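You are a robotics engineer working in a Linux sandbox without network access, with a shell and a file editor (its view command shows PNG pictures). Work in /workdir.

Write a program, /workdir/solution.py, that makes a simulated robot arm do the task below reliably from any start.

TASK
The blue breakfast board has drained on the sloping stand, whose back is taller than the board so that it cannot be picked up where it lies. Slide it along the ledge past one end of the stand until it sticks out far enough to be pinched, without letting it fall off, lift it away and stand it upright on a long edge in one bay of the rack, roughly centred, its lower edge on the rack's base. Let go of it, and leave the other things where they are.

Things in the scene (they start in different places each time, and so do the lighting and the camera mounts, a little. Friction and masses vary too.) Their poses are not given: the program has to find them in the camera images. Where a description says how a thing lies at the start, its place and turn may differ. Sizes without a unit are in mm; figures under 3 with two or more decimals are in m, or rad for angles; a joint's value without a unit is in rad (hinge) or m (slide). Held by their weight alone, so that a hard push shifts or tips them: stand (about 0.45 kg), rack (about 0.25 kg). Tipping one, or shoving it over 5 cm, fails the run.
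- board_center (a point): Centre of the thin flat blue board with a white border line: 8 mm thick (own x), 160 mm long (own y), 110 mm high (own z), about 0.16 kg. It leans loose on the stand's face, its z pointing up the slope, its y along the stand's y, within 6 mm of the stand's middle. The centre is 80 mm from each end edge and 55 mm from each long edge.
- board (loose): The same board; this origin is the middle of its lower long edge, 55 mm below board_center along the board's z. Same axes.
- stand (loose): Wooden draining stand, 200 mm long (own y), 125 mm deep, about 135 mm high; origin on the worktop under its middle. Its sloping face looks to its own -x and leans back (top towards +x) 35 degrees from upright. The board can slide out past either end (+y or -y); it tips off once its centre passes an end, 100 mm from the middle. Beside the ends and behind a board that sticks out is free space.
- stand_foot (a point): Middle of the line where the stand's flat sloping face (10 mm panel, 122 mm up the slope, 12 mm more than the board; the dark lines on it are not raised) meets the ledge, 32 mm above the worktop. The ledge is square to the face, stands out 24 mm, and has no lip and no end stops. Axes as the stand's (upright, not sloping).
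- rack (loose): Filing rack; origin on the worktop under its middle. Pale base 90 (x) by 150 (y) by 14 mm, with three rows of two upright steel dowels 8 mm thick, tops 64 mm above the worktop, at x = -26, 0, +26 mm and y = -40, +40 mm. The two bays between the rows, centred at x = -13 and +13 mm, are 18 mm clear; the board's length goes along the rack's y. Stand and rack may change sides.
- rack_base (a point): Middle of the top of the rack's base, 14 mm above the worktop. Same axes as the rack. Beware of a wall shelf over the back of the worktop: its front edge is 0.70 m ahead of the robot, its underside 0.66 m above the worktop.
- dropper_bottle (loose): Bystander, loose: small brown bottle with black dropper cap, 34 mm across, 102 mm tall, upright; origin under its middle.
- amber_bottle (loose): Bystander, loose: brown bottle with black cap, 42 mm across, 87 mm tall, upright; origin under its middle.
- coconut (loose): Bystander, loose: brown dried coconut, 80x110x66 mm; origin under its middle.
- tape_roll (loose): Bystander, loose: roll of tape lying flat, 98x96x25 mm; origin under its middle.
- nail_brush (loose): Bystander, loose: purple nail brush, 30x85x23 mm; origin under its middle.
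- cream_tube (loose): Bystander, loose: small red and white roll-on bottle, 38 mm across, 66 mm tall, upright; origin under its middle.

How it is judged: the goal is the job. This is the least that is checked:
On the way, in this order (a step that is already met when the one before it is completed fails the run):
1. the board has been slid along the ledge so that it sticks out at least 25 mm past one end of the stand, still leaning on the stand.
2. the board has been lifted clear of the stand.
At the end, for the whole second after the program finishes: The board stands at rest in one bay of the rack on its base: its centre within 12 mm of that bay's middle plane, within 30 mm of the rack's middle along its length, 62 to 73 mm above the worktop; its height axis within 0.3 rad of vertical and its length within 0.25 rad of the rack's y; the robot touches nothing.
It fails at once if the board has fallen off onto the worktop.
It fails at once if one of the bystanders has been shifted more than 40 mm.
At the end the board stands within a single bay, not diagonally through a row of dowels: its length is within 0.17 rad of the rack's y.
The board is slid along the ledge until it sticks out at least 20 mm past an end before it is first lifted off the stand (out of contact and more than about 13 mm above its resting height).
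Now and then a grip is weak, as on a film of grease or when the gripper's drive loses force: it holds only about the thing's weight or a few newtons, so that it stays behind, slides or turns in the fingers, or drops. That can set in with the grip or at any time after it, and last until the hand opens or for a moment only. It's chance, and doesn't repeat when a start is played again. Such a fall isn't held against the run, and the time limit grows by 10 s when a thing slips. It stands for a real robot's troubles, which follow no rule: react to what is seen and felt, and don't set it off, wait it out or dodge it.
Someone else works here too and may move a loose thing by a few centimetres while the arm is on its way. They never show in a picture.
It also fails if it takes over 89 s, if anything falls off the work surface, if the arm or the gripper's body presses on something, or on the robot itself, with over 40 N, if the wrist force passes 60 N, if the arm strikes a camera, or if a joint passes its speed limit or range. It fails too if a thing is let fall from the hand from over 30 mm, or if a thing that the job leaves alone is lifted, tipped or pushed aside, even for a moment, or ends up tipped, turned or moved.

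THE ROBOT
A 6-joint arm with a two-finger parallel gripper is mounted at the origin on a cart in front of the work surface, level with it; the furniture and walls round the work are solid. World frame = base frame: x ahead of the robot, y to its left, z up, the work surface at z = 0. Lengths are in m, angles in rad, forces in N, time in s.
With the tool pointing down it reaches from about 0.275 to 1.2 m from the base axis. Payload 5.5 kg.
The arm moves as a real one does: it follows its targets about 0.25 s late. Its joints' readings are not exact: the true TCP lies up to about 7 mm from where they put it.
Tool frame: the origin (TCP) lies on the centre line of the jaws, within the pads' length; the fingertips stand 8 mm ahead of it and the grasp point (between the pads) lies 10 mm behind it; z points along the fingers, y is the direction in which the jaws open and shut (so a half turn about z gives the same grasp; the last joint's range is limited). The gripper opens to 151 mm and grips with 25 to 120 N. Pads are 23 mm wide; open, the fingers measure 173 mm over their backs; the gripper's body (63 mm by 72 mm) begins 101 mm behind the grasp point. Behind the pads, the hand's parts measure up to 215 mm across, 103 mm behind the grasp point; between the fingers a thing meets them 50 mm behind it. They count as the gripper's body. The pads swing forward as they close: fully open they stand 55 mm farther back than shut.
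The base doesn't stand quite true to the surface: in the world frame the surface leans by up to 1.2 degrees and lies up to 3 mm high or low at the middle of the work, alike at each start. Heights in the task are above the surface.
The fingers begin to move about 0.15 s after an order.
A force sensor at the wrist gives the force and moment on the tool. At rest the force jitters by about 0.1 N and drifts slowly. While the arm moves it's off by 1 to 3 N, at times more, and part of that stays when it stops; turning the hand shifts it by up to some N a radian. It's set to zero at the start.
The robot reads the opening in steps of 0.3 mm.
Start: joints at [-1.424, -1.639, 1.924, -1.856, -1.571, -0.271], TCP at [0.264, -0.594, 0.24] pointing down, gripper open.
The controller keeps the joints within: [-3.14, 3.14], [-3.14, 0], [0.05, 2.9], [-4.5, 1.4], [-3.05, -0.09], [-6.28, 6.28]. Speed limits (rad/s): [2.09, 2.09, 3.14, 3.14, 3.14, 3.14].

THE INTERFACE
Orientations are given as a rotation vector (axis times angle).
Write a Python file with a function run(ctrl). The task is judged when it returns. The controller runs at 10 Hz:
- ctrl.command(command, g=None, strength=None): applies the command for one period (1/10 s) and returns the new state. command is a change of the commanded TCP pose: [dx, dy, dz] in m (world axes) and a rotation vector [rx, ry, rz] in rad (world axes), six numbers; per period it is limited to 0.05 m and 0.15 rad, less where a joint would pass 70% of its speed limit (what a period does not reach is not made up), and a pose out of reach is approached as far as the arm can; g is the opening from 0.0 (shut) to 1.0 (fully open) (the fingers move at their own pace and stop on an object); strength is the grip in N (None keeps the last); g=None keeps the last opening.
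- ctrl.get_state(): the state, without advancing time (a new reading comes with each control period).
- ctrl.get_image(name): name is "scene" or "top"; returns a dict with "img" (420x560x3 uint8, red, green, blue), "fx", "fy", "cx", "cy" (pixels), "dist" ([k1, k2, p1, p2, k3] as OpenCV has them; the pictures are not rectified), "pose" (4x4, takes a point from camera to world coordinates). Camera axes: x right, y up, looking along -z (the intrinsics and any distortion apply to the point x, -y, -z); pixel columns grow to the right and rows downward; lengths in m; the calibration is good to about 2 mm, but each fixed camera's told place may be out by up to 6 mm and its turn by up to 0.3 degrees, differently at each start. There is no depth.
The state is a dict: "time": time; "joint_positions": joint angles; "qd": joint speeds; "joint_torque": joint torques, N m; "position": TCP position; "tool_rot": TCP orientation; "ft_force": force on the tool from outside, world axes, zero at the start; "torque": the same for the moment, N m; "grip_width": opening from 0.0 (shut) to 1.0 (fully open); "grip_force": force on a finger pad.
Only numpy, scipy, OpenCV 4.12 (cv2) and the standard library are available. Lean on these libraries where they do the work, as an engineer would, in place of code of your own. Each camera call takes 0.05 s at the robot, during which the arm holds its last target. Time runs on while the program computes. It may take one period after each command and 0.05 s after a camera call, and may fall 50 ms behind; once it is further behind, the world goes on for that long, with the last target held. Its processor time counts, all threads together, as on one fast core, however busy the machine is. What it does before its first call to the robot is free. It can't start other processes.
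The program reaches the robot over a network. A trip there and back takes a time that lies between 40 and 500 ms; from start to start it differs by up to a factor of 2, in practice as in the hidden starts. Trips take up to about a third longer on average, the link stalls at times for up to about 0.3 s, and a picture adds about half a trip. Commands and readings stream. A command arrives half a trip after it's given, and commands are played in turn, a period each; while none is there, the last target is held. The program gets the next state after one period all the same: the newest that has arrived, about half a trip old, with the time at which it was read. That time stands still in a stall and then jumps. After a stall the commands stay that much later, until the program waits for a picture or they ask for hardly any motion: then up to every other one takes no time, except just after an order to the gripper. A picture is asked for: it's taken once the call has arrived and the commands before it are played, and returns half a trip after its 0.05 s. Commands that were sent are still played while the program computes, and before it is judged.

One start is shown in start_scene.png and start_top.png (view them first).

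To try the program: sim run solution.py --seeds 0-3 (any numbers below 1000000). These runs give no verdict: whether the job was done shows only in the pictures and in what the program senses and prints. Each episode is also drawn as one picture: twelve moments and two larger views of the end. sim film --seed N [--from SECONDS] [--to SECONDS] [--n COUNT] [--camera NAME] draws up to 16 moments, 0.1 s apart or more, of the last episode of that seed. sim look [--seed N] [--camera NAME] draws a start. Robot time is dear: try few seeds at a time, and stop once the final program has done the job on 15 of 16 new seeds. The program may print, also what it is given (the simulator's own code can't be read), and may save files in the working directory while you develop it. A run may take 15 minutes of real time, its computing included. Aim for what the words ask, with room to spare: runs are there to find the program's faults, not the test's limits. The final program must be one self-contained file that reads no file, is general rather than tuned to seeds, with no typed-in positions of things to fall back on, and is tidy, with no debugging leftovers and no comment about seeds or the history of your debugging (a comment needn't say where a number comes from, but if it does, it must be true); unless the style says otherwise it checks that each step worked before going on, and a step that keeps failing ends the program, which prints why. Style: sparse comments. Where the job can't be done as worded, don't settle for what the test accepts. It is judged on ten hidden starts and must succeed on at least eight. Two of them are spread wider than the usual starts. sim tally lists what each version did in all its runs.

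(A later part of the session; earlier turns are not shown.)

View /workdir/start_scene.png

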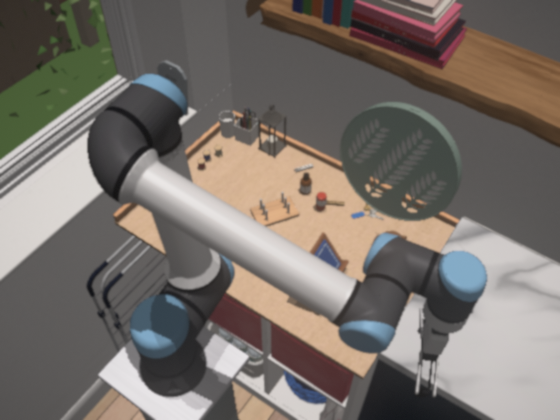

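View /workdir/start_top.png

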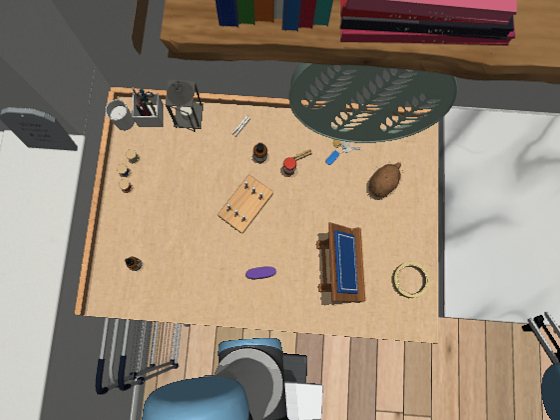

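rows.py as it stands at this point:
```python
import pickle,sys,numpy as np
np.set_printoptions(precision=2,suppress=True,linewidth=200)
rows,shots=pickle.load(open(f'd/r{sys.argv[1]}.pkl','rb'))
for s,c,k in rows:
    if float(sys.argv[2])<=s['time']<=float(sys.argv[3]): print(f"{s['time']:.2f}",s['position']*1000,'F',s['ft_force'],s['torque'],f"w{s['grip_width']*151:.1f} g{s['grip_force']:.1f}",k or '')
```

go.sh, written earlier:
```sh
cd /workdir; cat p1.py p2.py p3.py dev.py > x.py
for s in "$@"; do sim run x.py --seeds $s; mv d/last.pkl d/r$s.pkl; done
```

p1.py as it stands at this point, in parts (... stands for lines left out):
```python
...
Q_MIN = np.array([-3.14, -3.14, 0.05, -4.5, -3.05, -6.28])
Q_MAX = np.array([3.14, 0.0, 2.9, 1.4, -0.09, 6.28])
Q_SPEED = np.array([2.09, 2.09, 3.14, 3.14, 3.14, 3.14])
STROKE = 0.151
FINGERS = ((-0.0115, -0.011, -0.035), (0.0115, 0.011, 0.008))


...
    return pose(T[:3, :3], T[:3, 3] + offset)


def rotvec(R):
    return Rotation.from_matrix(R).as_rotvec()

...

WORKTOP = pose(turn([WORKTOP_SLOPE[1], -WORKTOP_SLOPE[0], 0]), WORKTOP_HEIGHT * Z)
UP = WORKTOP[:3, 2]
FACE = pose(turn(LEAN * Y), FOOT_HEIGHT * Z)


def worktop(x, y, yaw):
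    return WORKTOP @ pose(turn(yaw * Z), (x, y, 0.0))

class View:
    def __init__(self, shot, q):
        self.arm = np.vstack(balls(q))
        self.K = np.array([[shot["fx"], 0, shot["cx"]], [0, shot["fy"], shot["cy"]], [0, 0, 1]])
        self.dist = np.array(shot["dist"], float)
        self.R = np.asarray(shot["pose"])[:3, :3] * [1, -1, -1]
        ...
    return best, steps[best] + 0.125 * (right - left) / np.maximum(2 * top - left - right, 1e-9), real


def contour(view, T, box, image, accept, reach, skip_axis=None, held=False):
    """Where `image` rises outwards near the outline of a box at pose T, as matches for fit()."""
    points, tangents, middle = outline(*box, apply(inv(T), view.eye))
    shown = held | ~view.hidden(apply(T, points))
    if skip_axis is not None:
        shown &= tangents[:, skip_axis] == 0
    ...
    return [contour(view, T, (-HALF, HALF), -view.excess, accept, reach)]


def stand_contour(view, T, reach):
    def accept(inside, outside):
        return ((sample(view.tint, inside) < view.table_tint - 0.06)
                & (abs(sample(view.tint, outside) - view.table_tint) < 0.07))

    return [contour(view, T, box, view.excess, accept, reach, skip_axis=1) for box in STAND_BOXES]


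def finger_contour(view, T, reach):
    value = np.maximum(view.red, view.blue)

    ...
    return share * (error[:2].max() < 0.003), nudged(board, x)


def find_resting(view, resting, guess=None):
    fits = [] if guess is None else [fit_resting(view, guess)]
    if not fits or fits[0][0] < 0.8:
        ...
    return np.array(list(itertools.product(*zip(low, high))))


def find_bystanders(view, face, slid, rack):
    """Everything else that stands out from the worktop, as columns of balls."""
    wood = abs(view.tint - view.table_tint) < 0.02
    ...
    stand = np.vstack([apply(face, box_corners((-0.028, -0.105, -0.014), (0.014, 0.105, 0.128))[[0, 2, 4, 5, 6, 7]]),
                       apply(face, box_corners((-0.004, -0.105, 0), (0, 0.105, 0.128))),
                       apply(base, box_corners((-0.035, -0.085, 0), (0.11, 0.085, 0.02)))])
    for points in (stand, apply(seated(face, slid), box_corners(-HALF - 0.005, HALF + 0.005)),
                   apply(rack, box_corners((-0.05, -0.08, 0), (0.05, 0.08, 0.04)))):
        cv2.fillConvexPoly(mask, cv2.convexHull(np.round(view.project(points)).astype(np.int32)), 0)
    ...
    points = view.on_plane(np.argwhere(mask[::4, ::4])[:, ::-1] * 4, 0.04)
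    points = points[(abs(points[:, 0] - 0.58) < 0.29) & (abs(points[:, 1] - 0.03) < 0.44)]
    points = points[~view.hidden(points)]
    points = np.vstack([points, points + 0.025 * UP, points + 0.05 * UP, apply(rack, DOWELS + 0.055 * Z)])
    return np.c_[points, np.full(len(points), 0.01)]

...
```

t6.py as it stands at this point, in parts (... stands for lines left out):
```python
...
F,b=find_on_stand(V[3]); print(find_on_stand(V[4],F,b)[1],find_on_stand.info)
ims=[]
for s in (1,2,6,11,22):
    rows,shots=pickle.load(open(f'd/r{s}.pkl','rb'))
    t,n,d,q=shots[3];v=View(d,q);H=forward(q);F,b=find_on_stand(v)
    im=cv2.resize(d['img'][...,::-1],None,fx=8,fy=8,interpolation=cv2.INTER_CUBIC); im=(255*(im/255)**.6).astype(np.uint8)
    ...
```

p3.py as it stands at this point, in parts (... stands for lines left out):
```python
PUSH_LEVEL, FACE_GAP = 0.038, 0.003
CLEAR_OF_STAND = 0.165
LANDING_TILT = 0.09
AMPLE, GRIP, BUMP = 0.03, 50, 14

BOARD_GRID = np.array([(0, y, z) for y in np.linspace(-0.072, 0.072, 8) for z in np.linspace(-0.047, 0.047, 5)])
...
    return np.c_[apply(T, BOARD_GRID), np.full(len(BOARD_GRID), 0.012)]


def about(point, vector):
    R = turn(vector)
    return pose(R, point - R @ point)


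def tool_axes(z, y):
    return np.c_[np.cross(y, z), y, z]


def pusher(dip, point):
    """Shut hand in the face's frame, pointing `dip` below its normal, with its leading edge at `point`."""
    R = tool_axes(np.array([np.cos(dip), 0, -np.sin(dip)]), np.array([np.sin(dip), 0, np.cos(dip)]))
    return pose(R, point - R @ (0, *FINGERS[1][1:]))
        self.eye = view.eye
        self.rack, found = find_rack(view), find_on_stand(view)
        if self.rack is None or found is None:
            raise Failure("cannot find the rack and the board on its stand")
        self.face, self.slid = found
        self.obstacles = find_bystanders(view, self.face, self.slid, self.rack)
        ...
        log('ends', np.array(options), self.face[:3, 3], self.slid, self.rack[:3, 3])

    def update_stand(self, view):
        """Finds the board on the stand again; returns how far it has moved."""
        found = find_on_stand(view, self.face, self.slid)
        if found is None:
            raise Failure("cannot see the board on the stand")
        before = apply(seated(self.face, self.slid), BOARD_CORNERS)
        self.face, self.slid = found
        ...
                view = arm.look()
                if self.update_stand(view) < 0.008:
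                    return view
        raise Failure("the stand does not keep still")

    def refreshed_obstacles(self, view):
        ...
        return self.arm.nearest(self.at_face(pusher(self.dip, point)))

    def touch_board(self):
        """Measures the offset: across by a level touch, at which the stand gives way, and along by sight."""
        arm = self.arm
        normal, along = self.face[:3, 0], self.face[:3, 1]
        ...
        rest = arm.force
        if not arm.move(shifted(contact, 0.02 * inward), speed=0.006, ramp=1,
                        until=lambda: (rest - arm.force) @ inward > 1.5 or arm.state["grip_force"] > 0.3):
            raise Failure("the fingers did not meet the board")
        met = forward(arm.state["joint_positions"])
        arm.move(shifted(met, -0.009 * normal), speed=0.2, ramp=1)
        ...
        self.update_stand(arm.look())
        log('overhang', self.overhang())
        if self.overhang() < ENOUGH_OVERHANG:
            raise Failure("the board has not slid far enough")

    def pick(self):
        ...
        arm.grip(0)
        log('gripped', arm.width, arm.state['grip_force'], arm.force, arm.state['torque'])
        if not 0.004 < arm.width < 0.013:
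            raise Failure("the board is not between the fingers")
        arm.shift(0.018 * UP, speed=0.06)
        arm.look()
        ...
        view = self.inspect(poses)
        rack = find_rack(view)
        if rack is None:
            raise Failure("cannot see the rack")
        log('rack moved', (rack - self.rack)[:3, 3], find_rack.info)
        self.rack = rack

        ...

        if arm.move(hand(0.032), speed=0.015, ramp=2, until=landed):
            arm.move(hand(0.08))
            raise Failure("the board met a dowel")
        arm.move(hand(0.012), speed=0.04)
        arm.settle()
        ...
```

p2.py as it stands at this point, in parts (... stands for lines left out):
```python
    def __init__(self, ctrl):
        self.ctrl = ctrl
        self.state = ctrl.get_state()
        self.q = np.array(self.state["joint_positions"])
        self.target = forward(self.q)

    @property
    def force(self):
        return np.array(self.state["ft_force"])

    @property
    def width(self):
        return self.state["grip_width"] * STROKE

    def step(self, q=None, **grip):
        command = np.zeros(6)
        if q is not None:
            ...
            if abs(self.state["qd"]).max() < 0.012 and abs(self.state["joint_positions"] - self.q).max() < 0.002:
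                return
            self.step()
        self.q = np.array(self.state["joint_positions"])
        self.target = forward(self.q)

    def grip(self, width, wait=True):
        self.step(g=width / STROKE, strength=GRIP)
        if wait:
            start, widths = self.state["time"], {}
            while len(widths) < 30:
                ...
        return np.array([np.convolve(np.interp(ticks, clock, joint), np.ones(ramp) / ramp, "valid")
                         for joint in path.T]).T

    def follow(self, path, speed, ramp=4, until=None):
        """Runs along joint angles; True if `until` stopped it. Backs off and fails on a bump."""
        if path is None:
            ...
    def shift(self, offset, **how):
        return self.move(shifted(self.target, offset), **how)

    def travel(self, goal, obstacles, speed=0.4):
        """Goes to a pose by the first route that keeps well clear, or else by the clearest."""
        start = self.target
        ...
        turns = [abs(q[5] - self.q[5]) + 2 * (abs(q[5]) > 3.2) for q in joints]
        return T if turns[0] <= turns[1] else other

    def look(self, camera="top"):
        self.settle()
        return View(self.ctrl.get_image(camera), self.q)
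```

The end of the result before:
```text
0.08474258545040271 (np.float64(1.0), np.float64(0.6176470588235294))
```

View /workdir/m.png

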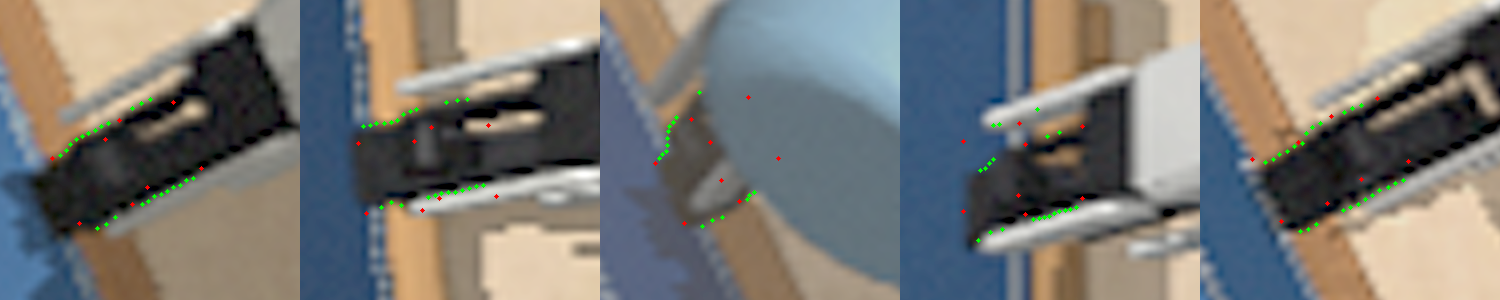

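```bash
cd /workdir; python3 - <<'E'
s=open('p1.py').read()
a=s.index('def finger_contour'); b=s.index('def fit(')
s=s[:a]+'''def find_fingertip(view, hand):
    """How far along its own x the black tip of the shut hand is seen from `hand`, or None."""
    steps = np.arange(-0.034, 0.0341, 0.001)
    tip = np.array([[(x, TIP[1], z) for x in steps] for z in (0.004, 0.0, -0.004)])
    colour = abs(view.blue - view.red) + 0.5 * np.maximum(view.blue, view.red)
    profile = np.log(sample(colour, view.project(apply(hand, tip))) + 10).mean(0)
    windows = np.lib.stride_tricks.sliding_window_view(profile, 35)
    sides = np.array([windows[:, :5].mean(1), windows[:, -5:].mean(1)]) - windows[:, 7:-7].mean(1)
    best = (sides.sum(0) + sides.min(0)).argmax()
    find_fingertip.info = sides[:, best]
    return steps[best + 17] if sides[:, best].min() > 0.15 else None


'''+s[b:]
s=s.replace("FINGERS = ((-0.0115, -0.011, -0.035), (0.0115, 0.011, 0.008))","TIP = np.array([0.012, 0.012, 0.009])  # a corner of the shut fingertips")
s=s.replace(", skip_axis=None, held=False)",", skip_axis=None)").replace("held | ~view","~view")
open('p1.py','w').write(s)
E
cat > t6.py <<'E'
exec(open('p1.py').read()+open('p2.py').read()+open('p3.py').read())
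import pickle
np.set_printoptions(precision=4,suppress=True,linewidth=160)
for s,off in ((1,(0.0054,-0.0091)),(2,(-.004,-.0033)),(6,(0,0)),(11,(0,.0013)),(22,(.0043,0))):
    rows,shots=pickle.load(open(f'd/r{s}.pkl','rb'))
    t,n,d,q=shots[3];v=View(d,q);H=forward(q);F,b=find_on_stand(v)
    if H[:3,1]@F[:3,2]<0: H=H@pose(turn(np.pi*Z))
    o=np.array([*off,0]); o-=F[:3,1]*(o@F[:3,1])
    r=find_fingertip(v,shifted(H,-o)); print(s,r*(H[:3,0]@F[:3,1]) if r is not None else r,find_fingertip.info)
E
python3 t6.py
cat > e3.py <<'E'
def main(ctrl):
    arm=Arm(ctrl); ctrl.get_image('top')
    R=arm.nearest(worktop(0.35,-0.28,0)@pose(np.diag([-1.,1,-1])))
    arm.move(shifted(R,0.15*UP),speed=.3)
    for w in (0.108,0.125):
        arm.grip(w); sb=0.08-np.sqrt(0.08**2-(w/2)**2)
        arm.move(shifted(R,(0.008-sb+0.009)*UP),speed=.1); arm.settle(); f0=arm.force
        hit=arm.move(shifted(R,(0.008-sb-0.009)*UP),speed=.0015,ramp=1,until=lambda:(arm.force-f0)[2]>1.5)
        h=height(forward(arm.state['joint_positions'])[:3,3]); arm.shift(0.03*UP,speed=.3,ramp=1)
        log(w,arm.width,hit,'setback',0.008-h,'model',sb); arm.settle()
E
cat p1.py p2.py > x.py; echo "AMPLE, GRIP, BUMP = 0.03, 50, 14" >> x.py; cat e3.py dev.py >> x.py; sim run x.py --seeds 1
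```

```text
1 0.0029999978205561967 [1.8035 1.2414]
2 -0.0019999988426869578 [1.0651 1.105 ]
seed 1: ran (14.43 s)
  peaks (forces smoothed over 0.04 s; joint_speed as a share of its limit): {'wrist_N': 43.83, 'joint_speed': 0.22}
  printed:
    12.8 FAIL the hand bumped into something
seed 1 drawn, picture: /workdir/pics/film_26_1.png
1 run
Traceback (most recent call last):
  File "/workdir/t6.py", line 8, in <module>
    o=np.array([*off,0]); o-=F[:3,1]*(o@F[:3,1])
                          ^^^^^^^^^^^^^^^^^^^^^^
numpy._core._exceptions._UFuncOutputCastingError: Cannot cast ufunc 'subtract' output from dtype('float64') to dtype('int64') with casting rule 'same_kind'
```

```bash
cd /workdir; sed -i 's/\[\*off,0\]/[*off,0.]/' t6.py; python3 t6.py; cp d/last.pkl d/r0.pkl; python3 rows.py 0 0 14 | awk 'NR%6==0 || NR>105' | head -60
```

```text
1 0.0029999978205561967 [1.8035 1.2414]
2 -0.0019999988426869578 [1.0651 1.105 ]
6 0.0029999994799801808 [0.6072 0.3485]
11 0.011999951202878723 [1.162  1.1005]
22 0.004999999516293049 [1.7249 1.7735]
0.88 [ 265.94 -586.36  237.98] F [-0.58 -0.91  0.21] [-0.18  0.04 -0.01] w150.9 g0.0 
1.46 [ 299.39 -465.27  205.63] F [ 1.15  2.05 -1.43] [ 0.02  0.01 -0.  ] w150.9 g0.0 
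2.08 [ 341.08 -307.7   161.97] F [ 1.81  2.89 -0.38] [ 0.25 -0.01  0.02] w150.9 g0.0 
2.68 [ 347.46 -278.01  153.38] F [ 0.17  0.58 -0.04] [0.06 0.04 0.02] w108.1 g0.0 
3.31 [ 347.64 -277.85  149.92] F [-0.17  1.05  0.32] [0.06 0.04 0.01] w108.1 g0.0 
3.92 [ 348.57 -278.84  100.62] F [-0.82  1.   -0.85] [0.05 0.04 0.01] w108.1 g0.0 
4.51 [ 349.5  -279.76   43.76] F [0.36 0.9  0.42] [0.06 0.05 0.  ] w108.1 g0.0 
5.09 [ 349.93 -279.94    1.95] F [0.01 0.72 0.19] [0.05 0.03 0.02] w108.1 g0.0 
5.69 [ 349.98 -279.98   -0.65] F [0.19 0.72 0.51] [0.05 0.04 0.02] w108.1 g0.0 
6.31 [ 350.   -280.02   -1.17] F [0.02 0.8  0.46] [0.06 0.03 0.02] w108.1 g0.0 
6.89 [ 350.02 -280.02   -2.07] F [0.1  0.79 0.36] [0.05 0.04 0.01] w108.1 g0.0 
7.50 [ 350.04 -280.08   -2.96] F [0.02 0.74 0.58] [0.05 0.04 0.01] w108.1 g0.0 
8.11 [ 350.06 -280.1    -3.89] F [0.31 0.57 0.56] [0.05 0.03 0.01] w108.1 g0.0 
8.69 [ 350.08 -280.1    -4.77] F [0.09 0.52 0.46] [0.05 0.03 0.01] w108.1 g0.0 
9.30 [ 350.12 -280.16   -5.65] F [0.21 0.74 0.59] [0.05 0.04 0.01] w108.1 g0.0 
9.88 [ 350.14 -280.19   -6.51] F [0.07 0.67 0.67] [0.06 0.04 0.01] w108.1 g0.0 
10.51 [ 350.14 -280.2    -7.47] F [0.45 0.53 0.56] [0.05 0.03 0.01] w108.1 g0.0 
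10.91 [ 350.17 -280.18   -8.08] F [0.56 0.62 0.44] [0.05 0.03 0.01] w108.1 g0.0 
11.00 [ 350.15 -280.2    -8.2 ] F [0.44 0.37 0.35] [0.06 0.03 0.01] w108.1 g0.0 
11.09 [ 350.16 -280.22   -8.34] F [0.38 0.51 0.37] [0.06 0.04 0.01] w108.1 g0.0 
11.14 [ 350.18 -280.21   -8.4 ] F [0.56 0.67 0.18] [0.05 0.04 0.01] w108.1 g0.0 
11.30 [ 350.15 -280.2    -8.66] F [0.35 0.57 0.22] [0.05 0.04 0.01] w108.1 g0.0 
11.41 [ 350.18 -280.21   -8.81] F [0.63 0.48 0.  ] [0.05 0.04 0.  ] w108.1 g0.0 
11.52 [ 350.17 -280.22   -8.97] F [0.64 0.31 0.3 ] [0.05 0.04 0.02] w108.1 g0.0 
11.60 [ 350.16 -280.23   -9.1 ] F [0.45 0.54 0.27] [0.05 0.04 0.01] w108.1 g0.0 
11.71 [ 350.19 -280.25   -9.24] F [0.53 0.3  0.16] [0.04 0.04 0.01] w108.1 g0.0 
11.80 [ 350.17 -280.21   -9.4 ] F [0.48 0.4  0.08] [0.06 0.04 0.  ] w108.1 g0.0 
11.88 [ 350.19 -280.23   -9.51] F [0.4  0.4  0.17] [0.05 0.04 0.01] w108.1 g0.0 
11.95 [ 350.19 -280.23   -9.61] F [0.46 0.21 0.18] [0.05 0.04 0.01] w108.1 g0.0 
12.07 [ 350.19 -280.24   -9.8 ] F [ 0.56  0.3  -0.01] [0.05 0.04 0.  ] w108.1 g0.0 
12.19 [ 350.18 -280.23   -9.98] F [0.3  0.56 1.08] [0.07 0.08 0.  ] w108.1 g0.5 
12.26 [ 350.21 -280.31  -10.01] F [-0.82  2.82  5.1 ] [ 0.64  0.51 -0.08] w108.1 g2.5 
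12.36 [ 350.22 -280.34  -10.09] F [-2.38  5.65 10.57] [ 1.38  1.11 -0.16] w108.1 g5.3 
12.50 [ 350.24 -280.42  -10.16] F [-4.79  9.7  18.43] [ 2.44  1.93 -0.27] w108.1 g9.1 
12.61 [ 350.25 -280.47  -10.24] F [-6.58 12.9  24.47] [ 3.25  2.58 -0.38] w108.1 g12.1 
12.71 [ 350.25 -280.46  -10.17] F [-5.7  11.78 21.1 ] [ 3.17  2.25 -0.32] w108.1 g10.4 
12.80 [ 350.07 -280.07   -7.78] F [ 0.22  0.37 -0.94] [0.07 0.05 0.01] w108.1 g0.0
```

```bash
cd /workdir; python3 - <<'E'
s=open('p2.py').read()
a=s.index('    def follow('); b=s.index('    def travel(')
s=s[:a]+'''    def follow(self, path, speed, ramp, until=None):
        """Runs along joint angles; True if `until` stopped it. Backs off and fails on a bump."""
        if path is None:
            raise Failure("a pose is out of the arm's reach")
        limit, passed = max(BUMP, np.linalg.norm(self.force) + 8), [self.q]
        for q in self.timed(path, speed, ramp):
            self.step(q)
            passed.append(q)
            if np.linalg.norm(self.force) > limit:
                self.recoil(passed[-16:][::-1])
                raise Failure("the hand bumped into something")
            if until and until():
                return True
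        return False

    def recoil(self, path):
        for q in self.timed(path, 0.3, 1):
            self.step(q)
        self.dwell(6)

    def move(self, *goals, speed=0.15, ramp=3, until=None):
        return self.follow(lines(self.q, goals), speed, ramp, until)

    def shift(self, offset, **how):
        return self.move(shifted(self.target, offset), **how)

    def pressing(self, direction, force):
        """A test for the force along a direction rising by so much from now."""
        rest = self.force
        return lambda: (self.force - rest) @ direction > force

'''+s[b:]
s=s.replace('''    @property
    def width(self):
        return self.state["grip_width"] * STROKE
''','''    @property
    def torque(self):
        return np.array(self.state["torque"])

    @property
    def width(self):
        return self.state["grip_width"] * STROKE

    @property
    def measured(self):
        return forward(self.state["joint_positions"])
''')
s=s.replace('''    def look(self, camera="top"):
        self.settle()
        return View(self.ctrl.get_image(camera), self.q)
''','''    def look(self, wait=2):
        self.dwell(wait)
        shot = self.ctrl.get_image("top")
        self.state = self.ctrl.get_state()
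        return View(shot, self.state["joint_positions"])
''')
s=s.replace('''        self.q = np.array(self.state["joint_positions"])
        self.target = forward(self.q)

    def grip''','''
    def grip''')
s=s.replace('''        self.target = forward(self.q)

    @property
    def force''','''        self.target = forward(self.q)
        self.shut = False

    @property
    def force''')
s=s.replace('''        self.step(g=width / STROKE, strength=GRIP)
''','''        self.shut = width == 0
        self.step(g=width / STROKE, strength=GRIP)
''')
open('p2.py','w').write(s)

s=open('p1.py').read()
s=s.replace('''def find_resting(view, resting, guess=None):''','''def find_upright(view, guess):
    """A board that stands on a long edge near the guess, perhaps leaning, or None."""
    fits = []
    for side, along in [(0, 0), (0.012, 0), (-0.012, 0), (0, 0.03), (0, -0.03), (0.028, 0), (-0.028, 0)]:
        def place(x):
            return guess @ pose(turn(x[2] * Z), (side + x[0], along + x[1], 0)) @ about(-HALF[2] * Z, x[3] * Y)

        x, error, share = fit([(view, board_contour, place)], (0.008, 0.02, 0.08, 0.12))
        fits.append((share * (error[1] < 0.005), place(x)))
        if fits[-1][0] > 0.75:
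            break
    share, board = max(fits, key=lambda f: f[0])
    find_upright.info = share
    return board if share > 0.5 else None


def find_resting(view, resting, guess=None):''')
s=s.replace('''def rotvec(R):''','''def about(point, vector):
    R = turn(vector)
    return pose(R, point - R @ point)


def rotvec(R):''')
s=s.replace("FOOT_HEIGHT * Z)\n","FOOT_HEIGHT * Z)\nFLAT = pose(turn(np.pi / 2 * Y), HALF[0] * Z)\n")
s=s.replace('''def stand_contour(view, T, reach):''','''def stand_contour(view, T, reach, skip_axis=1):''').replace("reach, skip_axis=1) for box","reach, skip_axis) for box")
s=s.replace("def find_bystanders(view, face, slid, rack):","def find_bystanders(view, face, board, rack):").replace("apply(seated(face, slid), box_corners(-HALF - 0.005","apply(board, box_corners(-HALF - 0.005")
s=s.replace("points + 0.05 * UP, apply(rack, DOWELS + 0.055 * Z)])","points + 0.05 * UP])")
s=s.replace("        self.arm = np.vstack(balls(q))\n","        self.arm, self.hand = np.vstack(balls(q)), forward(q)\n")
open('p1.py','w').write(s)
E
cat > p3.py <<'E'


# ---------------------------------------------------------------- the job

OVERHANG, ENOUGH_OVERHANG = 0.053, 0.044
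PINCH_BEYOND_STAND, PINCH_DEPTH, PINCH_OPENING = 0.030, 0.032, 0.040
PUSH_LEVEL, FACE_GAP = 0.038, 0.003
CLEAR_OF_STAND, CARRY_HEIGHT = 0.165, 0.235
LANDING_TILT, RELEASE_TILT = 0.09, 0.025
AMPLE, GRIP, BUMP = 0.03, 50, 16
TIME_LIMIT, TIME_TO_RESEAT = 89, 32

BOARD_GRID = np.array([(0, y, z) for y in np.linspace(-0.072, 0.072, 8) for z in np.linspace(-0.047, 0.047, 5)])
BOARD_CORNERS = box_corners(-HALF, HALF)
STAND_GRID = np.array([(x, y, z) for x, z in ((-0.015, 0), (0, 0.04), (0, 0.08), (0, 0.115), (0.06, 0.06))
                       for y in np.linspace(-0.09, 0.09, 10)])
SPREAD_FINGERS = np.array([(0, side * y, z, r) for side in (-1, 1)
                           for y, z, r in ((0.068, -0.025, 0.014), (0.072, -0.06, 0.024), (0.078, -0.1, 0.03))])


def as_balls(T, points, radius=0.01):
    return np.c_[apply(T, points), np.broadcast_to(radius, len(points))]


def tool_axes(z, y):
    return np.c_[np.cross(y, z), y, z]


def pusher(dip, point):
    """Shut hand in the face's frame, pointing `dip` below its normal, with its leading edge at `point`."""
    R = tool_axes(np.array([np.cos(dip), 0, -np.sin(dip)]), np.array([np.sin(dip), 0, np.cos(dip)]))
    return pose(R, point - R @ (0, TIP[1], TIP[2]))


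def pinch_point(end, overhang):
    inset = np.clip(overhang - PINCH_BEYOND_STAND, 0.013, 0.032)
    return np.array([0, end * (HALF[1] - inset), HALF[2] - PINCH_DEPTH])


def pincher(point, lean):
    """Hand in the board's frame, pinching it at `point` and leaning out over the nearer end."""
    z = np.array([0, -np.sign(point[1]) * np.sin(lean), -np.cos(lean)])
    return pose(tool_axes(z, X), point + 0.010 * z)


def spanner(end):
    """Hand in the board's frame, gripping both long edges near an end, its tips 2 mm short of the back."""
    setback = FINGER_ARM - np.sqrt(FINGER_ARM ** 2 - (HALF[2] - 0.001) ** 2)
    return pose(tool_axes(X, Z), (HALF[0] - 0.002 - 0.008 + setback, end * (HALF[1] - 0.02), 0))


def backed_off(T, distance):
    return shifted(T, -distance * T[:3, 2])


def raised(T, level):
    return shifted(T, max(0, level - height(T[:3, 3])) * UP)


def best(options):
    return max(options, key=lambda option: option[0])


class Job:
    def __init__(self, ctrl):
        self.arm = Arm(ctrl)
        self.home = self.arm.target
        self.offset = np.zeros(3)  # from where the camera sees a thing to where the arm finds it
        self.start_gap = None
        self.face = self.rack = self.bay = None
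        self.slid, self.end, self.turned = 0.0, 1, False
        self.bystanders = np.zeros((0, 4))

    @property
    def obstacles(self):
        return np.vstack([self.bystanders, as_balls(self.rack, DOWELS + 0.055 * Z)])

    @property
    def overhang(self):
        return self.end * self.slid + HALF[1] - STAND_END

    def reach(self, T):
        return shifted(T, self.offset)

    def room(self, poses, obstacles=None):
        return room(self.arm.q, poses, self.obstacles if obstacles is None else obstacles)

    def visible(self, hand, points):
        q = inverse(hand, self.arm.q)
        return 0.0 if q is None else 1 - hidden(points, self.eye, np.vstack(balls(q))).mean()

    def dowels_visible(self, hand):
        q = inverse(hand, self.arm.q)
        return 0 if q is None else dowels_in_sight(self.eye, np.vstack(balls(q)), self.rack, hand @ self.held).sum()

    def holding(self):
        return self.arm.shut and 0.003 < self.arm.width < 0.013

    # ---- finding out how things stand

    def identify(self, view):
        """The board's situation and pose in a picture, or None."""
        rack = find_rack(view)
        self.rack = self.rack if rack is None else rack
        if self.rack is None:
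            raise Failure("cannot find the rack")
        board = None if self.bay is None else find_upright(view, self.bay)
        if board is not None:
            return "upright", board
        found = find_on_stand(view, self.face, self.slid)
        if found:
            self.face, self.slid = found
            return "on the stand", seated(*found)
        board = None if self.face is None else find_resting(view, FLAT)
        return None if board is None else ("flat", board)

    def survey(self):
        arm = self.arm
        view = arm.look(0 if self.rack is None else 2)
        self.eye = view.eye
        found = self.identify(view)
        if found is None and self.face is not None:
            arm.move(raised(arm.target, CLEAR_OF_STAND), speed=0.25)
            arm.travel(arm.nearest(self.home), self.obstacles)
            view = arm.look()
            found = self.identify(view)
        if found is None:
            raise Failure("cannot find the board anywhere it could be taken from")
        situation, self.board = found
        self.update_bystanders(view, self.board)
        self.view = view
        log('survey', situation, self.board[:3, 3], getattr(find_upright, 'info', None), find_resting.info)
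        return situation

    def update_bystanders(self, view, board):
        unseen = self.bystanders[view.hidden(self.bystanders[:, :3])]
        self.bystanders = np.vstack([find_bystanders(view, self.face, board, self.rack), unseen])

    def update_stand(self, view):
        """Finds the board on the stand again; returns how far it has moved."""
        found = find_on_stand(view, self.face, self.slid)
        if found is None:
            raise Failure("cannot see the board on the stand")
        before = apply(seated(self.face, self.slid), BOARD_CORNERS)
        self.face, self.slid = found
        moved = np.linalg.norm(apply(seated(*found), BOARD_CORNERS) - before, axis=1).max()
        log('stand', moved, self.slid, np.array(find_on_stand.info))
        return moved

    def misplacement(self):
        """What is wrong with an upright board, if anything."""
        T = inv(self.rack) @ self.board
        across, along, _ = apply(T, -0.02 * Z)
        log('final', across, along, T[0, 1], T[0, 2])
        if abs(abs(across) - BAY) > 0.009 or abs(T[0, 1]) > 0.14 or abs(T[0, 2]) > 0.3:
            return "the board is not in a bay"
        return "the board is off centre" if abs(along) > 0.022 else None

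    def step_aside(self, points):
        """Lifts the empty hand and takes it to where the camera sees these points."""
        arm = self.arm
        arm.move(raised(arm.target, CLEAR_OF_STAND), speed=0.25)
        options = []
        for x, y in itertools.product((0, -0.1), (0, -0.1, 0.1, -0.18, 0.18, -0.28, 0.28)):
            hand = shifted(arm.target, (x, y, 0))
            options.append((self.visible(hand, points) + 20 * self.room([hand]) - 0.3 * np.hypot(x, y), hand))
        arm.travel(best(options)[1], self.obstacles)

    # ---- sliding the board along the stand

    def plan_pinch(self, board, point):
        """(merit, lean) of the best way to pinch a board."""
        options = []
        for lean in (0.0, 0.25, 0.5, 0.75, 1.0):
            hand = self.reach(board @ pincher(point, lean))
            above = backed_off(hand, 0.06)
            free = self.room([hand, raised(above, CLEAR_OF_STAND), shifted(hand, 0.12 * UP)], self.bystanders)
            options.append((free + 0.012 * self.visible(above, apply(board, BOARD_GRID)) - 0.008 * lean, lean))
        return best(options)

    def watch_pose(self, dip):
        return raised(self.reach(self.face @ pusher(dip, (-0.045, 0, 0.06))), CLEAR_OF_STAND)

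    def plan_push(self, end):
        """(merit, dip) of the best way to push the board towards an end."""
        options = []
        for dip in np.radians([22, 30, 40, 48]):
            start, watch = self.reach(self.face @ pusher(dip, (-0.01, -end * 0.1, PUSH_LEVEL))), self.watch_pose(dip)
            free = self.room([start, watch], self.bystanders[:0]) + 0.2 * self.room([start])
            seen = self.visible(watch, apply(seated(self.face, self.slid), BOARD_GRID))
            options.append((free + 0.02 * seen - 0.01 * abs(dip - 0.5), dip))
        return best(options)

    def choose_end(self):
        if abs(self.slid) + HALF[1] - STAND_END > 0.015:
            self.end = np.sign(self.slid)
            self.dip = self.plan_push(self.end)[1]
            return
        options = []
        for end in (1, -1):
            board = seated(self.face, end * (STAND_END + OVERHANG - HALF[1]))
            free = min(gaps(as_balls(board, BOARD_GRID + 0.01 * end * Y), self.obstacles).min(), AMPLE)
            merit, dip = self.plan_push(end)
            nearer = -0.02 * np.hypot(*board[:2, 3])
            options.append((merit + self.plan_pinch(board, pinch_point(end, OVERHANG))[0] + 3 * free + nearer, end, dip))
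        _, self.end, self.dip = best(options)
        log('ends', np.array(options).ravel(), self.face[:3, 3], self.slid, self.rack[:3, 3])

    def push_pose(self, *point):
        return self.arm.nearest(self.reach(self.face @ pusher(self.dip, point)))

    def approach_stand(self):
        arm = self.arm
        arm.grip(0, wait=False)
        for _ in range(3):
            arm.move(raised(arm.target, CLEAR_OF_STAND), speed=0.25)
            arm.travel(arm.nearest(self.watch_pose(self.dip)), self.obstacles)
            view = arm.look()
            moved = self.update_stand(view)
            self.update_bystanders(view, seated(self.face, self.slid))
            self.choose_end()
            if moved < 0.008:
                arm.move(self.push_pose(-0.036, self.slid - self.end * 0.02 * (self.overhang > 0), PUSH_LEVEL), speed=0.2)
                if self.update_stand(arm.look()) < 0.008:
                    return
        raise Failure("the stand does not keep still")

    def touch_board(self):
        """Measures the offset: across by a level touch, at which the stand gives way, and along by sight."""
        arm = self.arm
        normal, along = self.face[:3, 0], self.face[:3, 1]
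        inward = np.cross(along, UP)
        contact = self.push_pose(-2 * HALF[0], self.slid / 2, PUSH_LEVEL + 0.008)
        arm.move(shifted(contact, -0.016 * inward), speed=0.08)
        arm.settle()
        rest = arm.torque
        if not arm.move(shifted(contact, 0.02 * inward), speed=0.007, ramp=1,
                        until=lambda: np.linalg.norm(arm.torque - rest) > 0.17 or arm.state["grip_force"] > 0.3):
            raise Failure("the fingers did not meet the board")
        met = arm.measured
        arm.recoil(line(arm.q, shifted(met, -0.008 * normal)))
        self.offset += inward * ((met - contact)[:3, 3] @ normal / (inward @ normal) - 0.0005)
        view = arm.look(0)
        if self.update_stand(view) > 0.012:
            raise Failure("the stand moved as it was touched")
        hand = shifted(view.hand, -self.offset)
        hand = hand if hand[:3, 1] @ self.face[:3, 2] > 0 else hand @ pose(turn(np.pi * Z))
        seen = find_fingertip(view, hand)
        if seen is not None:
            self.offset -= seen * hand[:3, 0]
        self.start_gap = 0.015 if seen is None else 0.006
        log('offset', self.offset, seen, find_fingertip.info)

    def slide(self):
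        arm, end = self.arm, self.end
        start = self.slid - end * (HALF[1] + TIP[0] + self.start_gap)
        aim = end * (STAND_END + OVERHANG - HALF[1] - (self.start_gap - 0.006) / 2)
        stop = aim - end * (HALF[1] + TIP[0])
        arm.move(self.push_pose(-0.016, start, PUSH_LEVEL), speed=0.12)
        arm.dwell(3)
        arm.move(self.push_pose(-FACE_GAP, start, PUSH_LEVEL), speed=0.03, ramp=2)
        arm.dwell(1)
        arm.move(self.push_pose(-FACE_GAP, stop, PUSH_LEVEL), speed=0.04)
        arm.dwell(3)
        arm.move(self.push_pose(-0.01, stop - end * 0.006, PUSH_LEVEL), speed=0.05, ramp=2)
        arm.move(self.push_pose(-0.04, stop - end * 0.006, 0.06), arm.nearest(self.watch_pose(self.dip)), speed=0.2)
        expected, self.slid = seated(self.face, aim), aim
        self.update_stand(arm.look())
        along = expected[:3, 1]
        shortfall = (expected - seated(self.face, self.slid))[:3, 3] @ along
        log('overhang', self.overhang, shortfall)
        if abs(shortfall) < self.start_gap + 0.004:
            self.offset += shortfall * along
            self.start_gap = 0.006
        else:
            self.start_gap = None
        if self.overhang < ENOUGH_OVERHANG:
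            raise Failure("the board has not slid far enough")

    # ---- taking the board

    def pinch(self, board, point, check):
        """Closes the hand on a board; `check` tells from a last picture whether it is still there."""
        arm = self.arm
        lean = self.plan_pinch(board, point)[1]
        hand = arm.nearest(self.reach(board @ pincher(point, lean)))
        self.held, self.pivot, self.turned = inv(hand) @ self.reach(board), point, False
        hand = shifted(hand, -0.001 * board[:3, 0])
        above = backed_off(hand, 0.062)
        log('lean', lean)
        arm.grip(PINCH_OPENING, wait=False)
        arm.move(raised(arm.target, CLEAR_OF_STAND), speed=0.25)
        arm.travel(raised(above, CLEAR_OF_STAND), self.obstacles)
        arm.move(above)
        view = arm.look()
        if view.hidden(apply(board, BOARD_GRID)).mean() < 0.6 and not check(view):
            raise Failure("the board moved before it was pinched")
        arm.move(hand, speed=0.06)
        arm.dwell(4)
        empty = arm.torque
        arm.grip(0)
        if not self.holding():
            raise Failure("the board is not between the fingers")
        return empty

    def slipped(self, x):
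        return self.held @ pose(position=(0, x[0], x[1])) @ about(self.pivot, self.end * x[2] * X)

    def fit_held(self, views, guess=(0, 0, 0), spread=(0.004, 0.004, 0.1)):
        """Fits slide (2) and turn of the board in the fingers, offset (3) and the camera's twist."""
        def placed(hand):
            return lambda x: (shifted(about(hand[:3, 3], x[6] * Z) @ hand, -self.offset - x[3:6])
                              @ self.slipped(guess + x[:3]))

        x, error, share = fit([(view, board_contour, placed(view.hand)) for view in views],
                              (*spread, 0.003, 0.003, 0.0015, 0.004))
        x[:3] += guess
        log('  held', x, error[:3], share)
        return share, x, error

    def take_from_stand(self):
        arm = self.arm
        board = seated(self.face, self.slid)
        empty = self.pinch(board, pinch_point(self.end, self.overhang), lambda view: self.update_stand(view) < 0.004)
        gripped = arm.target
        arm.shift(board[:3, :3] @ (-0.004, 0, 0.02), speed=0.06)
        view = arm.look(4)
        weight = np.linalg.norm(arm.torque - empty)
        share, x, error = self.fit_held([view])
        log('lifted', weight, arm.width)
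        if weight < 0.12 or not self.holding() or (share > 0.4 and x[2] > 0.06 + 2 * error[2]):
            arm.move(gripped, speed=0.01, ramp=1, until=arm.pressing(UP, 11))
            arm.grip(PINCH_OPENING)
            raise Failure("the board slipped as it was lifted")

    def take_upright(self):
        board = self.board
        self.end = best([(self.plan_pinch(board, pinch_point(end, OVERHANG))[0], end) for end in (1, -1)])[1]
        self.pinch(board, pinch_point(self.end, OVERHANG), lambda view: True)

    def return_to_stand(self):
        """Grips a fallen board across its height and leans it on the stand again, sticking out."""
        arm = self.arm
        x, _, share = fit([(self.view, lambda *args: stand_contour(*args, None), lambda x: nudged(self.face, x))],
                          (0.02, 0.02, 0.1))
        log('empty stand', x, share)
        if share > 0.3 and np.hypot(*x[:2]) + 0.1 * abs(x[2]) > 0.005:
            self.face = nudged(self.face, x)
        around = np.vstack([self.obstacles, as_balls(self.face, STAND_GRID)])
        options = []
        for end, spin in itertools.product((1, -1), (0, np.pi)):
            board, grip = self.board @ pose(turn(spin * X)), spanner(end)
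            seat = seated(self.face, end * (STAND_END + OVERHANG - HALF[1]))
            down, leaning = self.reach(board @ grip), self.reach(seat @ grip)
            free = [gaps(as_balls(hand, SPREAD_FINGERS[:, :3], SPREAD_FINGERS[:, 3]), things).min()
                    for hand, things in ((down, around), (leaning, self.obstacles))]
            free += [self.room([down, raised(down, 0.16)], around), self.room([leaning, raised(leaning, 0.19)]),
                     gaps(as_balls(seat, BOARD_GRID), self.obstacles).min(),
                     self.plan_pinch(seat, pinch_point(end, OVERHANG))[0]]
            twist = np.linalg.norm(rotvec(leaning[:3, :3] @ down[:3, :3].T))
            options.append((min(*free, 0.02) + 0.1 * np.minimum(free, AMPLE).sum() - 0.002 * twist, min(free), end, board, seat))
        log('flat options', np.array([o[:3] for o in options]).ravel())
        _, free, self.end, board, seat = best(options)
        if free < -0.015:
            raise Failure("there is no room to grip the fallen board")
        hand = arm.nearest(self.reach(board @ spanner(self.end)))
        hand = shifted(hand, -height(self.offset + WORKTOP[:3, 3]) * UP)
        held = inv(hand) @ shifted(board, (hand - board @ spanner(self.end))[:3, 3])
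        arm.grip(0.132, wait=False)
        arm.move(raised(arm.target, CLEAR_OF_STAND), speed=0.25)
        arm.travel(raised(hand, 0.14), self.obstacles)
        arm.move(raised(hand, 0.03), speed=0.2)
        arm.move(hand, speed=0.06)
        arm.dwell(4)
        arm.grip(0)
        log('spanned', arm.width, arm.force)
        if abs(arm.width - 2 * HALF[2]) > 0.008:
            raise Failure("the fallen board is not between the fingers")

        def leaning(out, up):
            return self.reach(seat @ pose(position=(-out, 0, up))) @ inv(held)

        arm.move(raised(hand, 0.16), speed=0.2)
        arm.travel(raised(leaning(0.035, 0.025), 0.2), self.obstacles, speed=0.3)
        if arm.width > 0.1:
            arm.move(leaning(0.035, 0.025), speed=0.2)
            arm.move(leaning(0.012, 0.008), speed=0.06)
            arm.move(leaning(0.003, 0.003), speed=0.015, ramp=2)
            arm.dwell(3)
        arm.grip(0.128)
        arm.move(backed_off(arm.target, 0.04), speed=0.12)
        arm.move(raised(arm.target, CLEAR_OF_STAND), speed=0.25)
        self.slid = self.end * (STAND_END + OVERHANG - HALF[1])

    # ---- standing it in the rack

    def in_bay(self, bay, flip, tilt=0.0, lift=0.0):
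        """Board pose in the rack, tipped up about the lower corner away from the hand."""
        corner = np.array([0, -self.end * HALF[1], -HALF[2]])
        inset = 0.012 * self.end * self.turned  # keeps the corner of a steep board on the base
        return (self.rack @ pose(turn(flip * Z), (bay, 0, RACK_BASE + HALF[2] + lift)) @ pose(position=inset * Y)
                @ about(corner, self.end * tilt * X))

    def hand_for(self, board):
        return self.reach(board) @ inv(self.held)

    def tilt(self):
        up = (self.arm.target @ self.held)[:3, :3].T @ UP
        return np.arctan2(self.end * up[1], up[2])

    def carrying(self, hand):
        """Lifts a hand pose until the board clears the stand, and would clear the rack if it dangled."""
        hand = raised(hand, CARRY_HEIGHT)
        bottom = height(apply(hand @ self.held, BOARD_CORNERS)).min()
        return shifted(hand, max(0, (0.11 if self.turned else 0.15) - bottom) * UP)

    def plan_entry(self, flip):
        """(merit, bay, least tilt that the arm can give the board) for one way round."""
        options = []
        for bay in (-BAY, BAY):
            for tilt in np.arange(LANDING_TILT, 1.2 if self.turned else 0.1, 0.15):
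                low, high = (self.hand_for(self.in_bay(bay, flip, tilt, lift)) for lift in (0, 0.06))
                free = self.room([low, backed_off(low, 0.07), high], self.bystanders)
                options.append((2 * free - 0.04 * tilt + 0.003 * min(self.dowels_visible(high), 3), bay, tilt))
                if free >= AMPLE:
                    break
        return best(options)

    def plan_views(self, flips):
        """The way round, and two hand poses that show the camera the held board and the rack."""
        options = []
        for flip in flips:
            board = self.in_bay(0, flip)
            spin = np.linalg.norm(rotvec(board[:3, :3] @ (self.arm.target @ self.held)[:3, :3].T))
            cost = 0.004 * spin - self.plan_entry(flip)[0]
            tilts = [self.end * self.tilt()] if self.turned else [0, -0.35, 0.35]
            for tilt, side, along in itertools.product(tilts, (0, -0.09, 0.09, -0.16, 0.16), (0, -0.08, 0.08)):
                options.append((cost + 0.008 * abs(tilt) + 0.03 * np.hypot(side, along), flip,
                                board @ pose(turn(tilt * X), (side, along, 0))))
        chosen = (np.inf,)
        for cost, flip, board in sorted(options, key=lambda option: option[0]):
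            if cost >= chosen[0]:
                break
            hand = self.carrying(self.hand_for(board))
            under = apply(hand @ self.held, BOARD_GRID)
            cost += 2 * (AMPLE - self.room([hand])) + 0.1 * max(0, 0.65 - self.visible(hand, under))
            cost += 0.02 * (6 - self.dowels_visible(hand))
            cost += 0.2 * max(0, 0.06 - cdist(under[:, :2], self.bystanders[:, :2]).min(initial=1))
            if cost < chosen[0]:
                chosen = cost, flip, hand
        _, flip, upright = chosen
        centre, rolls = (upright @ self.held)[:3, 3], []
        for roll in (-0.5, 0.5, -0.3, 0.3):
            hand = about(centre, roll * self.rack[:3, 1]) @ upright
            facing = abs((hand @ self.held)[:3, 0] @ (self.eye - centre))
            seen = self.visible(hand, apply(hand @ self.held, BOARD_GRID))
            rolls.append((self.room([hand]) + 0.04 * seen * (facing + abs(roll)), hand))
        log('views', chosen[:2], np.array([r[0] for r in rolls]))
        return flip, [best(rolls)[1], upright]

    def require_board(self):
        if not self.holding():
            raise Failure("the board slipped out of the hand")

    def inspect(self, poses):
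        """Measures the board in the hand, the offset and the rack from pictures at some hand poses."""
        arm, views = self.arm, []
        for hand in poses:
            self.require_board()
            arm.travel(hand, self.obstacles, speed=0.35)
            views.append(arm.look(4))
        self.require_board()
        share, x, _ = self.fit_held(views)
        if share < 0.7:
            slips = np.array(list(itertools.product(*[np.arange(-0.03, 0.0151, 0.0075)] * 2, np.arange(-0.2, 1.7, 0.1))))
            guess = slips[likeliest(views[0], [shifted(views[0].hand, -self.offset) @ self.slipped(s) for s in slips])]
            share, x, _ = best([(share, x, None), self.fit_held(views, guess, (0.012, 0.012, 0.2))])
        if share < 0.55:
            raise Failure("cannot make out the board in the hand")
        held = self.slipped(x)
        self.pivot = apply(inv(held) @ self.held, self.pivot)
        self.held, self.offset, self.turned = held, self.offset + x[3:6], self.turned or abs(x[2]) > 0.15
        rack = find_rack(views[-1])
        if rack is None and not rack_unmoved(views[-1], self.rack, views[-1].hand @ self.held):
            rack = find_rack(views[0])
            if rack is None:
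                raise Failure("cannot see the rack")
        log('rack moved', None if rack is None else (rack - self.rack)[:3, 3], 'offset', self.offset)
        self.rack = self.rack if rack is None else rack

    def stand_in_rack(self):
        arm = self.arm
        arm.move(shifted(arm.target, max(0, 0.15 - height(apply(arm.target @ self.held, BOARD_CORNERS)).min()) * UP))
        flip, poses = self.plan_views((0.0, np.pi))
        self.inspect(poses)
        if self.turned and self.plan_entry(flip + np.pi)[0] > self.plan_entry(flip)[0] + 0.018:
            flip, poses = self.plan_views((flip + np.pi,))
            self.inspect(poses)
        _, bay, flattest = self.plan_entry(flip)
        entry = max(flattest, self.tilt()) if self.turned else flattest
        self.bay = self.in_bay(bay, flip)
        log('entry', bay, flip, flattest, entry)

        def hand(tilt, lift):
            return self.hand_for(self.in_bay(bay, flip, tilt, lift))

        above = raised(hand(entry, 0.075), CARRY_HEIGHT - 0.015)
        arm.move(above if self.room([above]) > 0 else hand(entry, 0.085), speed=0.25)
        arm.move(hand(entry, 0.06))
        self.check_entry()
        if arm.move(hand(entry, 0.032), speed=0.016, ramp=2, until=arm.pressing(UP, 4)):
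            arm.recoil(line(arm.q, hand(entry, 0.075)))
            raise Failure("the board met a dowel")
        arm.move(hand(entry, 0.011), speed=0.04)
        if entry > flattest:
            arm.move(hand(entry, 0.004), speed=0.01)
            arm.move(*[hand(tilt, 0.004) for tilt in np.linspace(entry, flattest, 10)[1:]], speed=0.07)
        arm.settle()
        # The far corner lands first and the board gives in the fingers, so the touch is soft.
        felt = arm.move(hand(flattest, -0.007), speed=0.007, ramp=1, until=arm.pressing(UP, 2))
        error = (arm.measured - hand(flattest, -0.0013))[:3, 3] @ UP * UP if felt else np.zeros(3)
        log('landed', felt, error[2])
        pinched = apply(self.in_bay(bay, flip, flattest), self.pivot)
        arm.move(*[shifted(hand(flattest, 0), error + apply(self.in_bay(bay, flip, tilt), self.pivot) - pinched)
                   for tilt in np.linspace(flattest, RELEASE_TILT, 6)[3 if flattest < 0.1 else 1:]],
                 speed=0.012 if flattest < 0.1 else 0.025, ramp=2, until=arm.pressing(UP, 12))
        arm.dwell(1)
        log('down', arm.force)
        self.let_go()

    def check_entry(self):
        """A last look from just above the dowels: the rack may have been moved, the board may have slipped."""
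        view = self.arm.look(5)
        self.require_board()
        board = shifted(view.hand, -self.offset) @ self.held
        sight = dowels_in_sight(view.eye, view.arm, self.rack, board).sum()
        log('check', sight, rack_unmoved(view, self.rack, board), rack_unmoved.info)
        if sight >= 2 and not rack_unmoved(view, self.rack, board):
            raise Failure("the rack has been moved")
        if view.hidden(apply(board, BOARD_GRID)).mean() < 0.6:
            share, x, error = self.fit_held([view])
            if share < 0.3 or abs(x[2]) > 0.15 + 2 * error[2]:
                raise Failure("the board has turned in the hand")

    def let_go(self):
        arm = self.arm
        if self.holding() or height(arm.target[:3, 3]) < CLEAR_OF_STAND - 0.03:
            if arm.shut and arm.width > 0.003:
                arm.grip(min(STROKE, arm.width + 0.032))
            arm.move(backed_off(arm.target, 0.06), speed=0.12)
        if self.bay is None:
            self.step_aside(apply(seated(self.face, self.slid), BOARD_GRID))
        else:
            self.step_aside(np.vstack([apply(self.bay, BOARD_GRID), apply(self.rack, DOWELS + DOWEL_TOP * Z)]))

    def advance(self):
        """Does what the situation calls for; True once the board is seen to stand as it should."""
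        if not self.holding():
            situation = self.survey()
            if situation == "flat":
                self.return_to_stand()
                return False
            if situation == "upright":
                fault = self.misplacement()
                if fault is None:
                    return True
                if self.arm.state["time"] > TIME_LIMIT - TIME_TO_RESEAT:
                    raise SystemExit(f"{fault}, and there is no time to take it again")
                print(f"{fault}; taking it again")
                self.take_upright()
            else:
                self.choose_end()
                if self.overhang < ENOUGH_OVERHANG:
                    self.approach_stand()
                    if self.start_gap is None:
                        self.touch_board()
                    self.slide()
                self.take_from_stand()
        self.stand_in_rack()
        return False


def main(ctrl):
    job, failures = Job(ctrl), 0
    while failures < 6:
        try:
            if job.advance():
                print("done: the board stands in the rack")
                return
        except Failure as failure:
            failures += 1
            log(failure)
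            if not job.holding() and job.face is not None:
                job.let_go()
        except SystemExit as e:
            log(e)
            return
    print("giving up")
E
sed -i 's/^STROKE = 0.151/STROKE, FINGER_ARM = 0.151, 0.080/' p1.py; bash go.sh 11 2
```

```text
seed 11: ran (29.82 s, 0.34 s of it while the program computed)
  peaks (forces smoothed over 0.04 s; joint_speed as a share of its limit): {'wrist_N': 2.17, 'joint_speed': 0.53}
  printed:
    0.5 survey on the stand [0.4713 0.25   0.0766] None 1.0
    0.5 ends [ 0.167   1.      0.384   0.0846 -1.      0.384 ] [0.4714 0.221  0.0297] -0.0018 [ 0.4368 -0.2422  0.0042]
    4.2 stand 0.0 -0.0018 [1. 1.]
    4.3 ends [ 0.167   1.      0.384   0.0847 -1.      0.384 ] [0.4714 0.2209 0.0297] -0.0018 [ 0.4368 -0.2422  0.0042]
    5.7 stand 0.0 -0.0018 [0.9912 1.    ]
    11.4 stand 0.0033 -0.0017 [1. 1.]
    11.4 offset [0.0119 0.0034 0.0001] 0.012 [1.2983 1.3081]
    18.0 stand 0.001 0.0721 [1.     0.6176]
    18.0 overhang 0.0521 0.0009
    18.0 lean 1.0
    21.6 stand 0.0 0.0721 [1.     0.6176]
    25.8   held [-0.0004 -0.0007  0.0029 -0.0003  0.0009 -0.      0.0005] [0.0035 0.004  0.011 ] 1.0
    25.8 lifted 0.5741 0.0061
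    26.7 views (np.float64(-0.04782945192345694), 3.141592653589793) [0.0708 0.0592 0.0554 0.0443]
    26.7 no clear route for the arm
    27.0 views (np.float64(-0.04782945192345694), 3.141592653589793) [0.0708 0.0592 0.0554 0.0443]
    27.0 no clear route for the arm
    27.3 views (np.float64(-0.04782945192345694), 3.141592653589793) [0.0708 0.0592 0.0554 0.0443]
    27.3 no clear route for the arm
    27.6 views (np.float64(-0.04782945192345694), 3.141592653589793) [0.0708 0.0592 0.0554 0.0443]
    27.6 no clear route for the arm
    27.9 views (np.float64(-0.04782945192345694), 3.141592653589793) [0.0708 0.0592 0.0554 0.0443]
    27.9 no clear route for the arm
    28.2 views (np.float64(-0.04782945192345694), 3.141592653589793) [0.0708 0.0592 0.0554 0.0443]
    28.2 no clear route for the arm
    giving up
seed 11 drawn, picture: /workdir/pics/film_27_11.png
1 run
seed 2: stopped at 54.17 s: the force at the wrist passed 60 N (54.17 s, 0.65 s of it while the program computed)
  peaks (forces smoothed over 0.04 s; joint_speed as a share of its limit): {'wrist_N': 65.31, 'joint_speed': 0.45}; upsets: ['rack was moved 19 mm at 28.7 s']
  printed:
    0.4 survey on the stand [ 0.4274 -0.1538  0.082 ] None 1.0
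    0.4 ends [ 0.1794  1.      0.5236  0.1767 -1.      0.5236] [ 0.4289 -0.1827  0.0351] -0.0007 [ 0.4357  0.1335 -0.0016]
    2.9 stand 0.0 -0.0007 [1. 1.]
    2.9 ends [ 0.1794  1.      0.5236  0.1767 -1.      0.5236] [ 0.4288 -0.1827  0.0351] -0.0007 [ 0.4357  0.1335 -0.0016]
    4.2 stand 0.0 -0.0007 [1. 1.]
    9.0 stand 0.0022 -0.0006 [1. 1.]
    9.0 offset [-0.0029 -0.0017 -0.    ] -0.003 [1.2512 1.1919]
    15.2 stand 0.0006 0.0728 [1.     0.6471]
    15.2 overhang 0.0528 0.0003
    15.2 lean 0.0
    18.0 stand 0.0006 0.0728 [0.9914 0.6471]
    22.0   held [-0.0001  0.0001  0.0072 -0.     -0.0008  0.0001 -0.0001] [0.0035 0.0046 0.0139] 1.0
    22.0 lifted 0.3809 0.0061
    22.9 views (np.float64(-0.05887822514527635), 0.0) [0.0536 0.0484 0.0395 0.0387]
    27.1   held [-0.0004 -0.0003  0.0123 -0.      0.0007  0.0002  0.002 ] [0.0034 0.0014 0.0126] 1.0
    27.2 rack moved [-0.0002 -0.0002 -0.    ] offset [-0.0032 -0.001   0.0002]
    27.2 entry 0.013 0.0 0.09 0.09
    29.5 check 3 False [0. 0. 0.]
    29.5 the rack has been moved
    30.3 views (np.float64(-0.061427521626362315), 0.0) [0.0536 0.0461 0.0403 0.0387]
    33.8   held [-0.0004  0.0008  0.0011 -0.0002  0.0003  0.0002  0.0014] [0.0034 0.0014 0.0129] 0.9873
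    33.9 rack moved [ 0.0167 -0.009   0.0004] offset [-0.0034 -0.0007  0.0004]
    33.9 entry 0.013 0.0 0.09 0.09
    36.3 check 3 True [0.2944 0.3119 0.3155]
    42.1 landed True -0.0008
    43.0 down [ 0.8979 -0.7852  3.7604]
    46.1 survey upright [0.4556 0.1387 0.0677] 0.9524 0.9914
    46.1 final 0.327 0.3967 0.3096 0.0077
    the board is not in a bay; taking it again
    46.1 lean 0.25
    52.0 views (np.float64(-0.041402324834971235), 0.0) [0.0743 0.0538 0.0602 0.0401]
seed 2 drawn, picture: /workdir/pics/film_28_2.png
1 run
```

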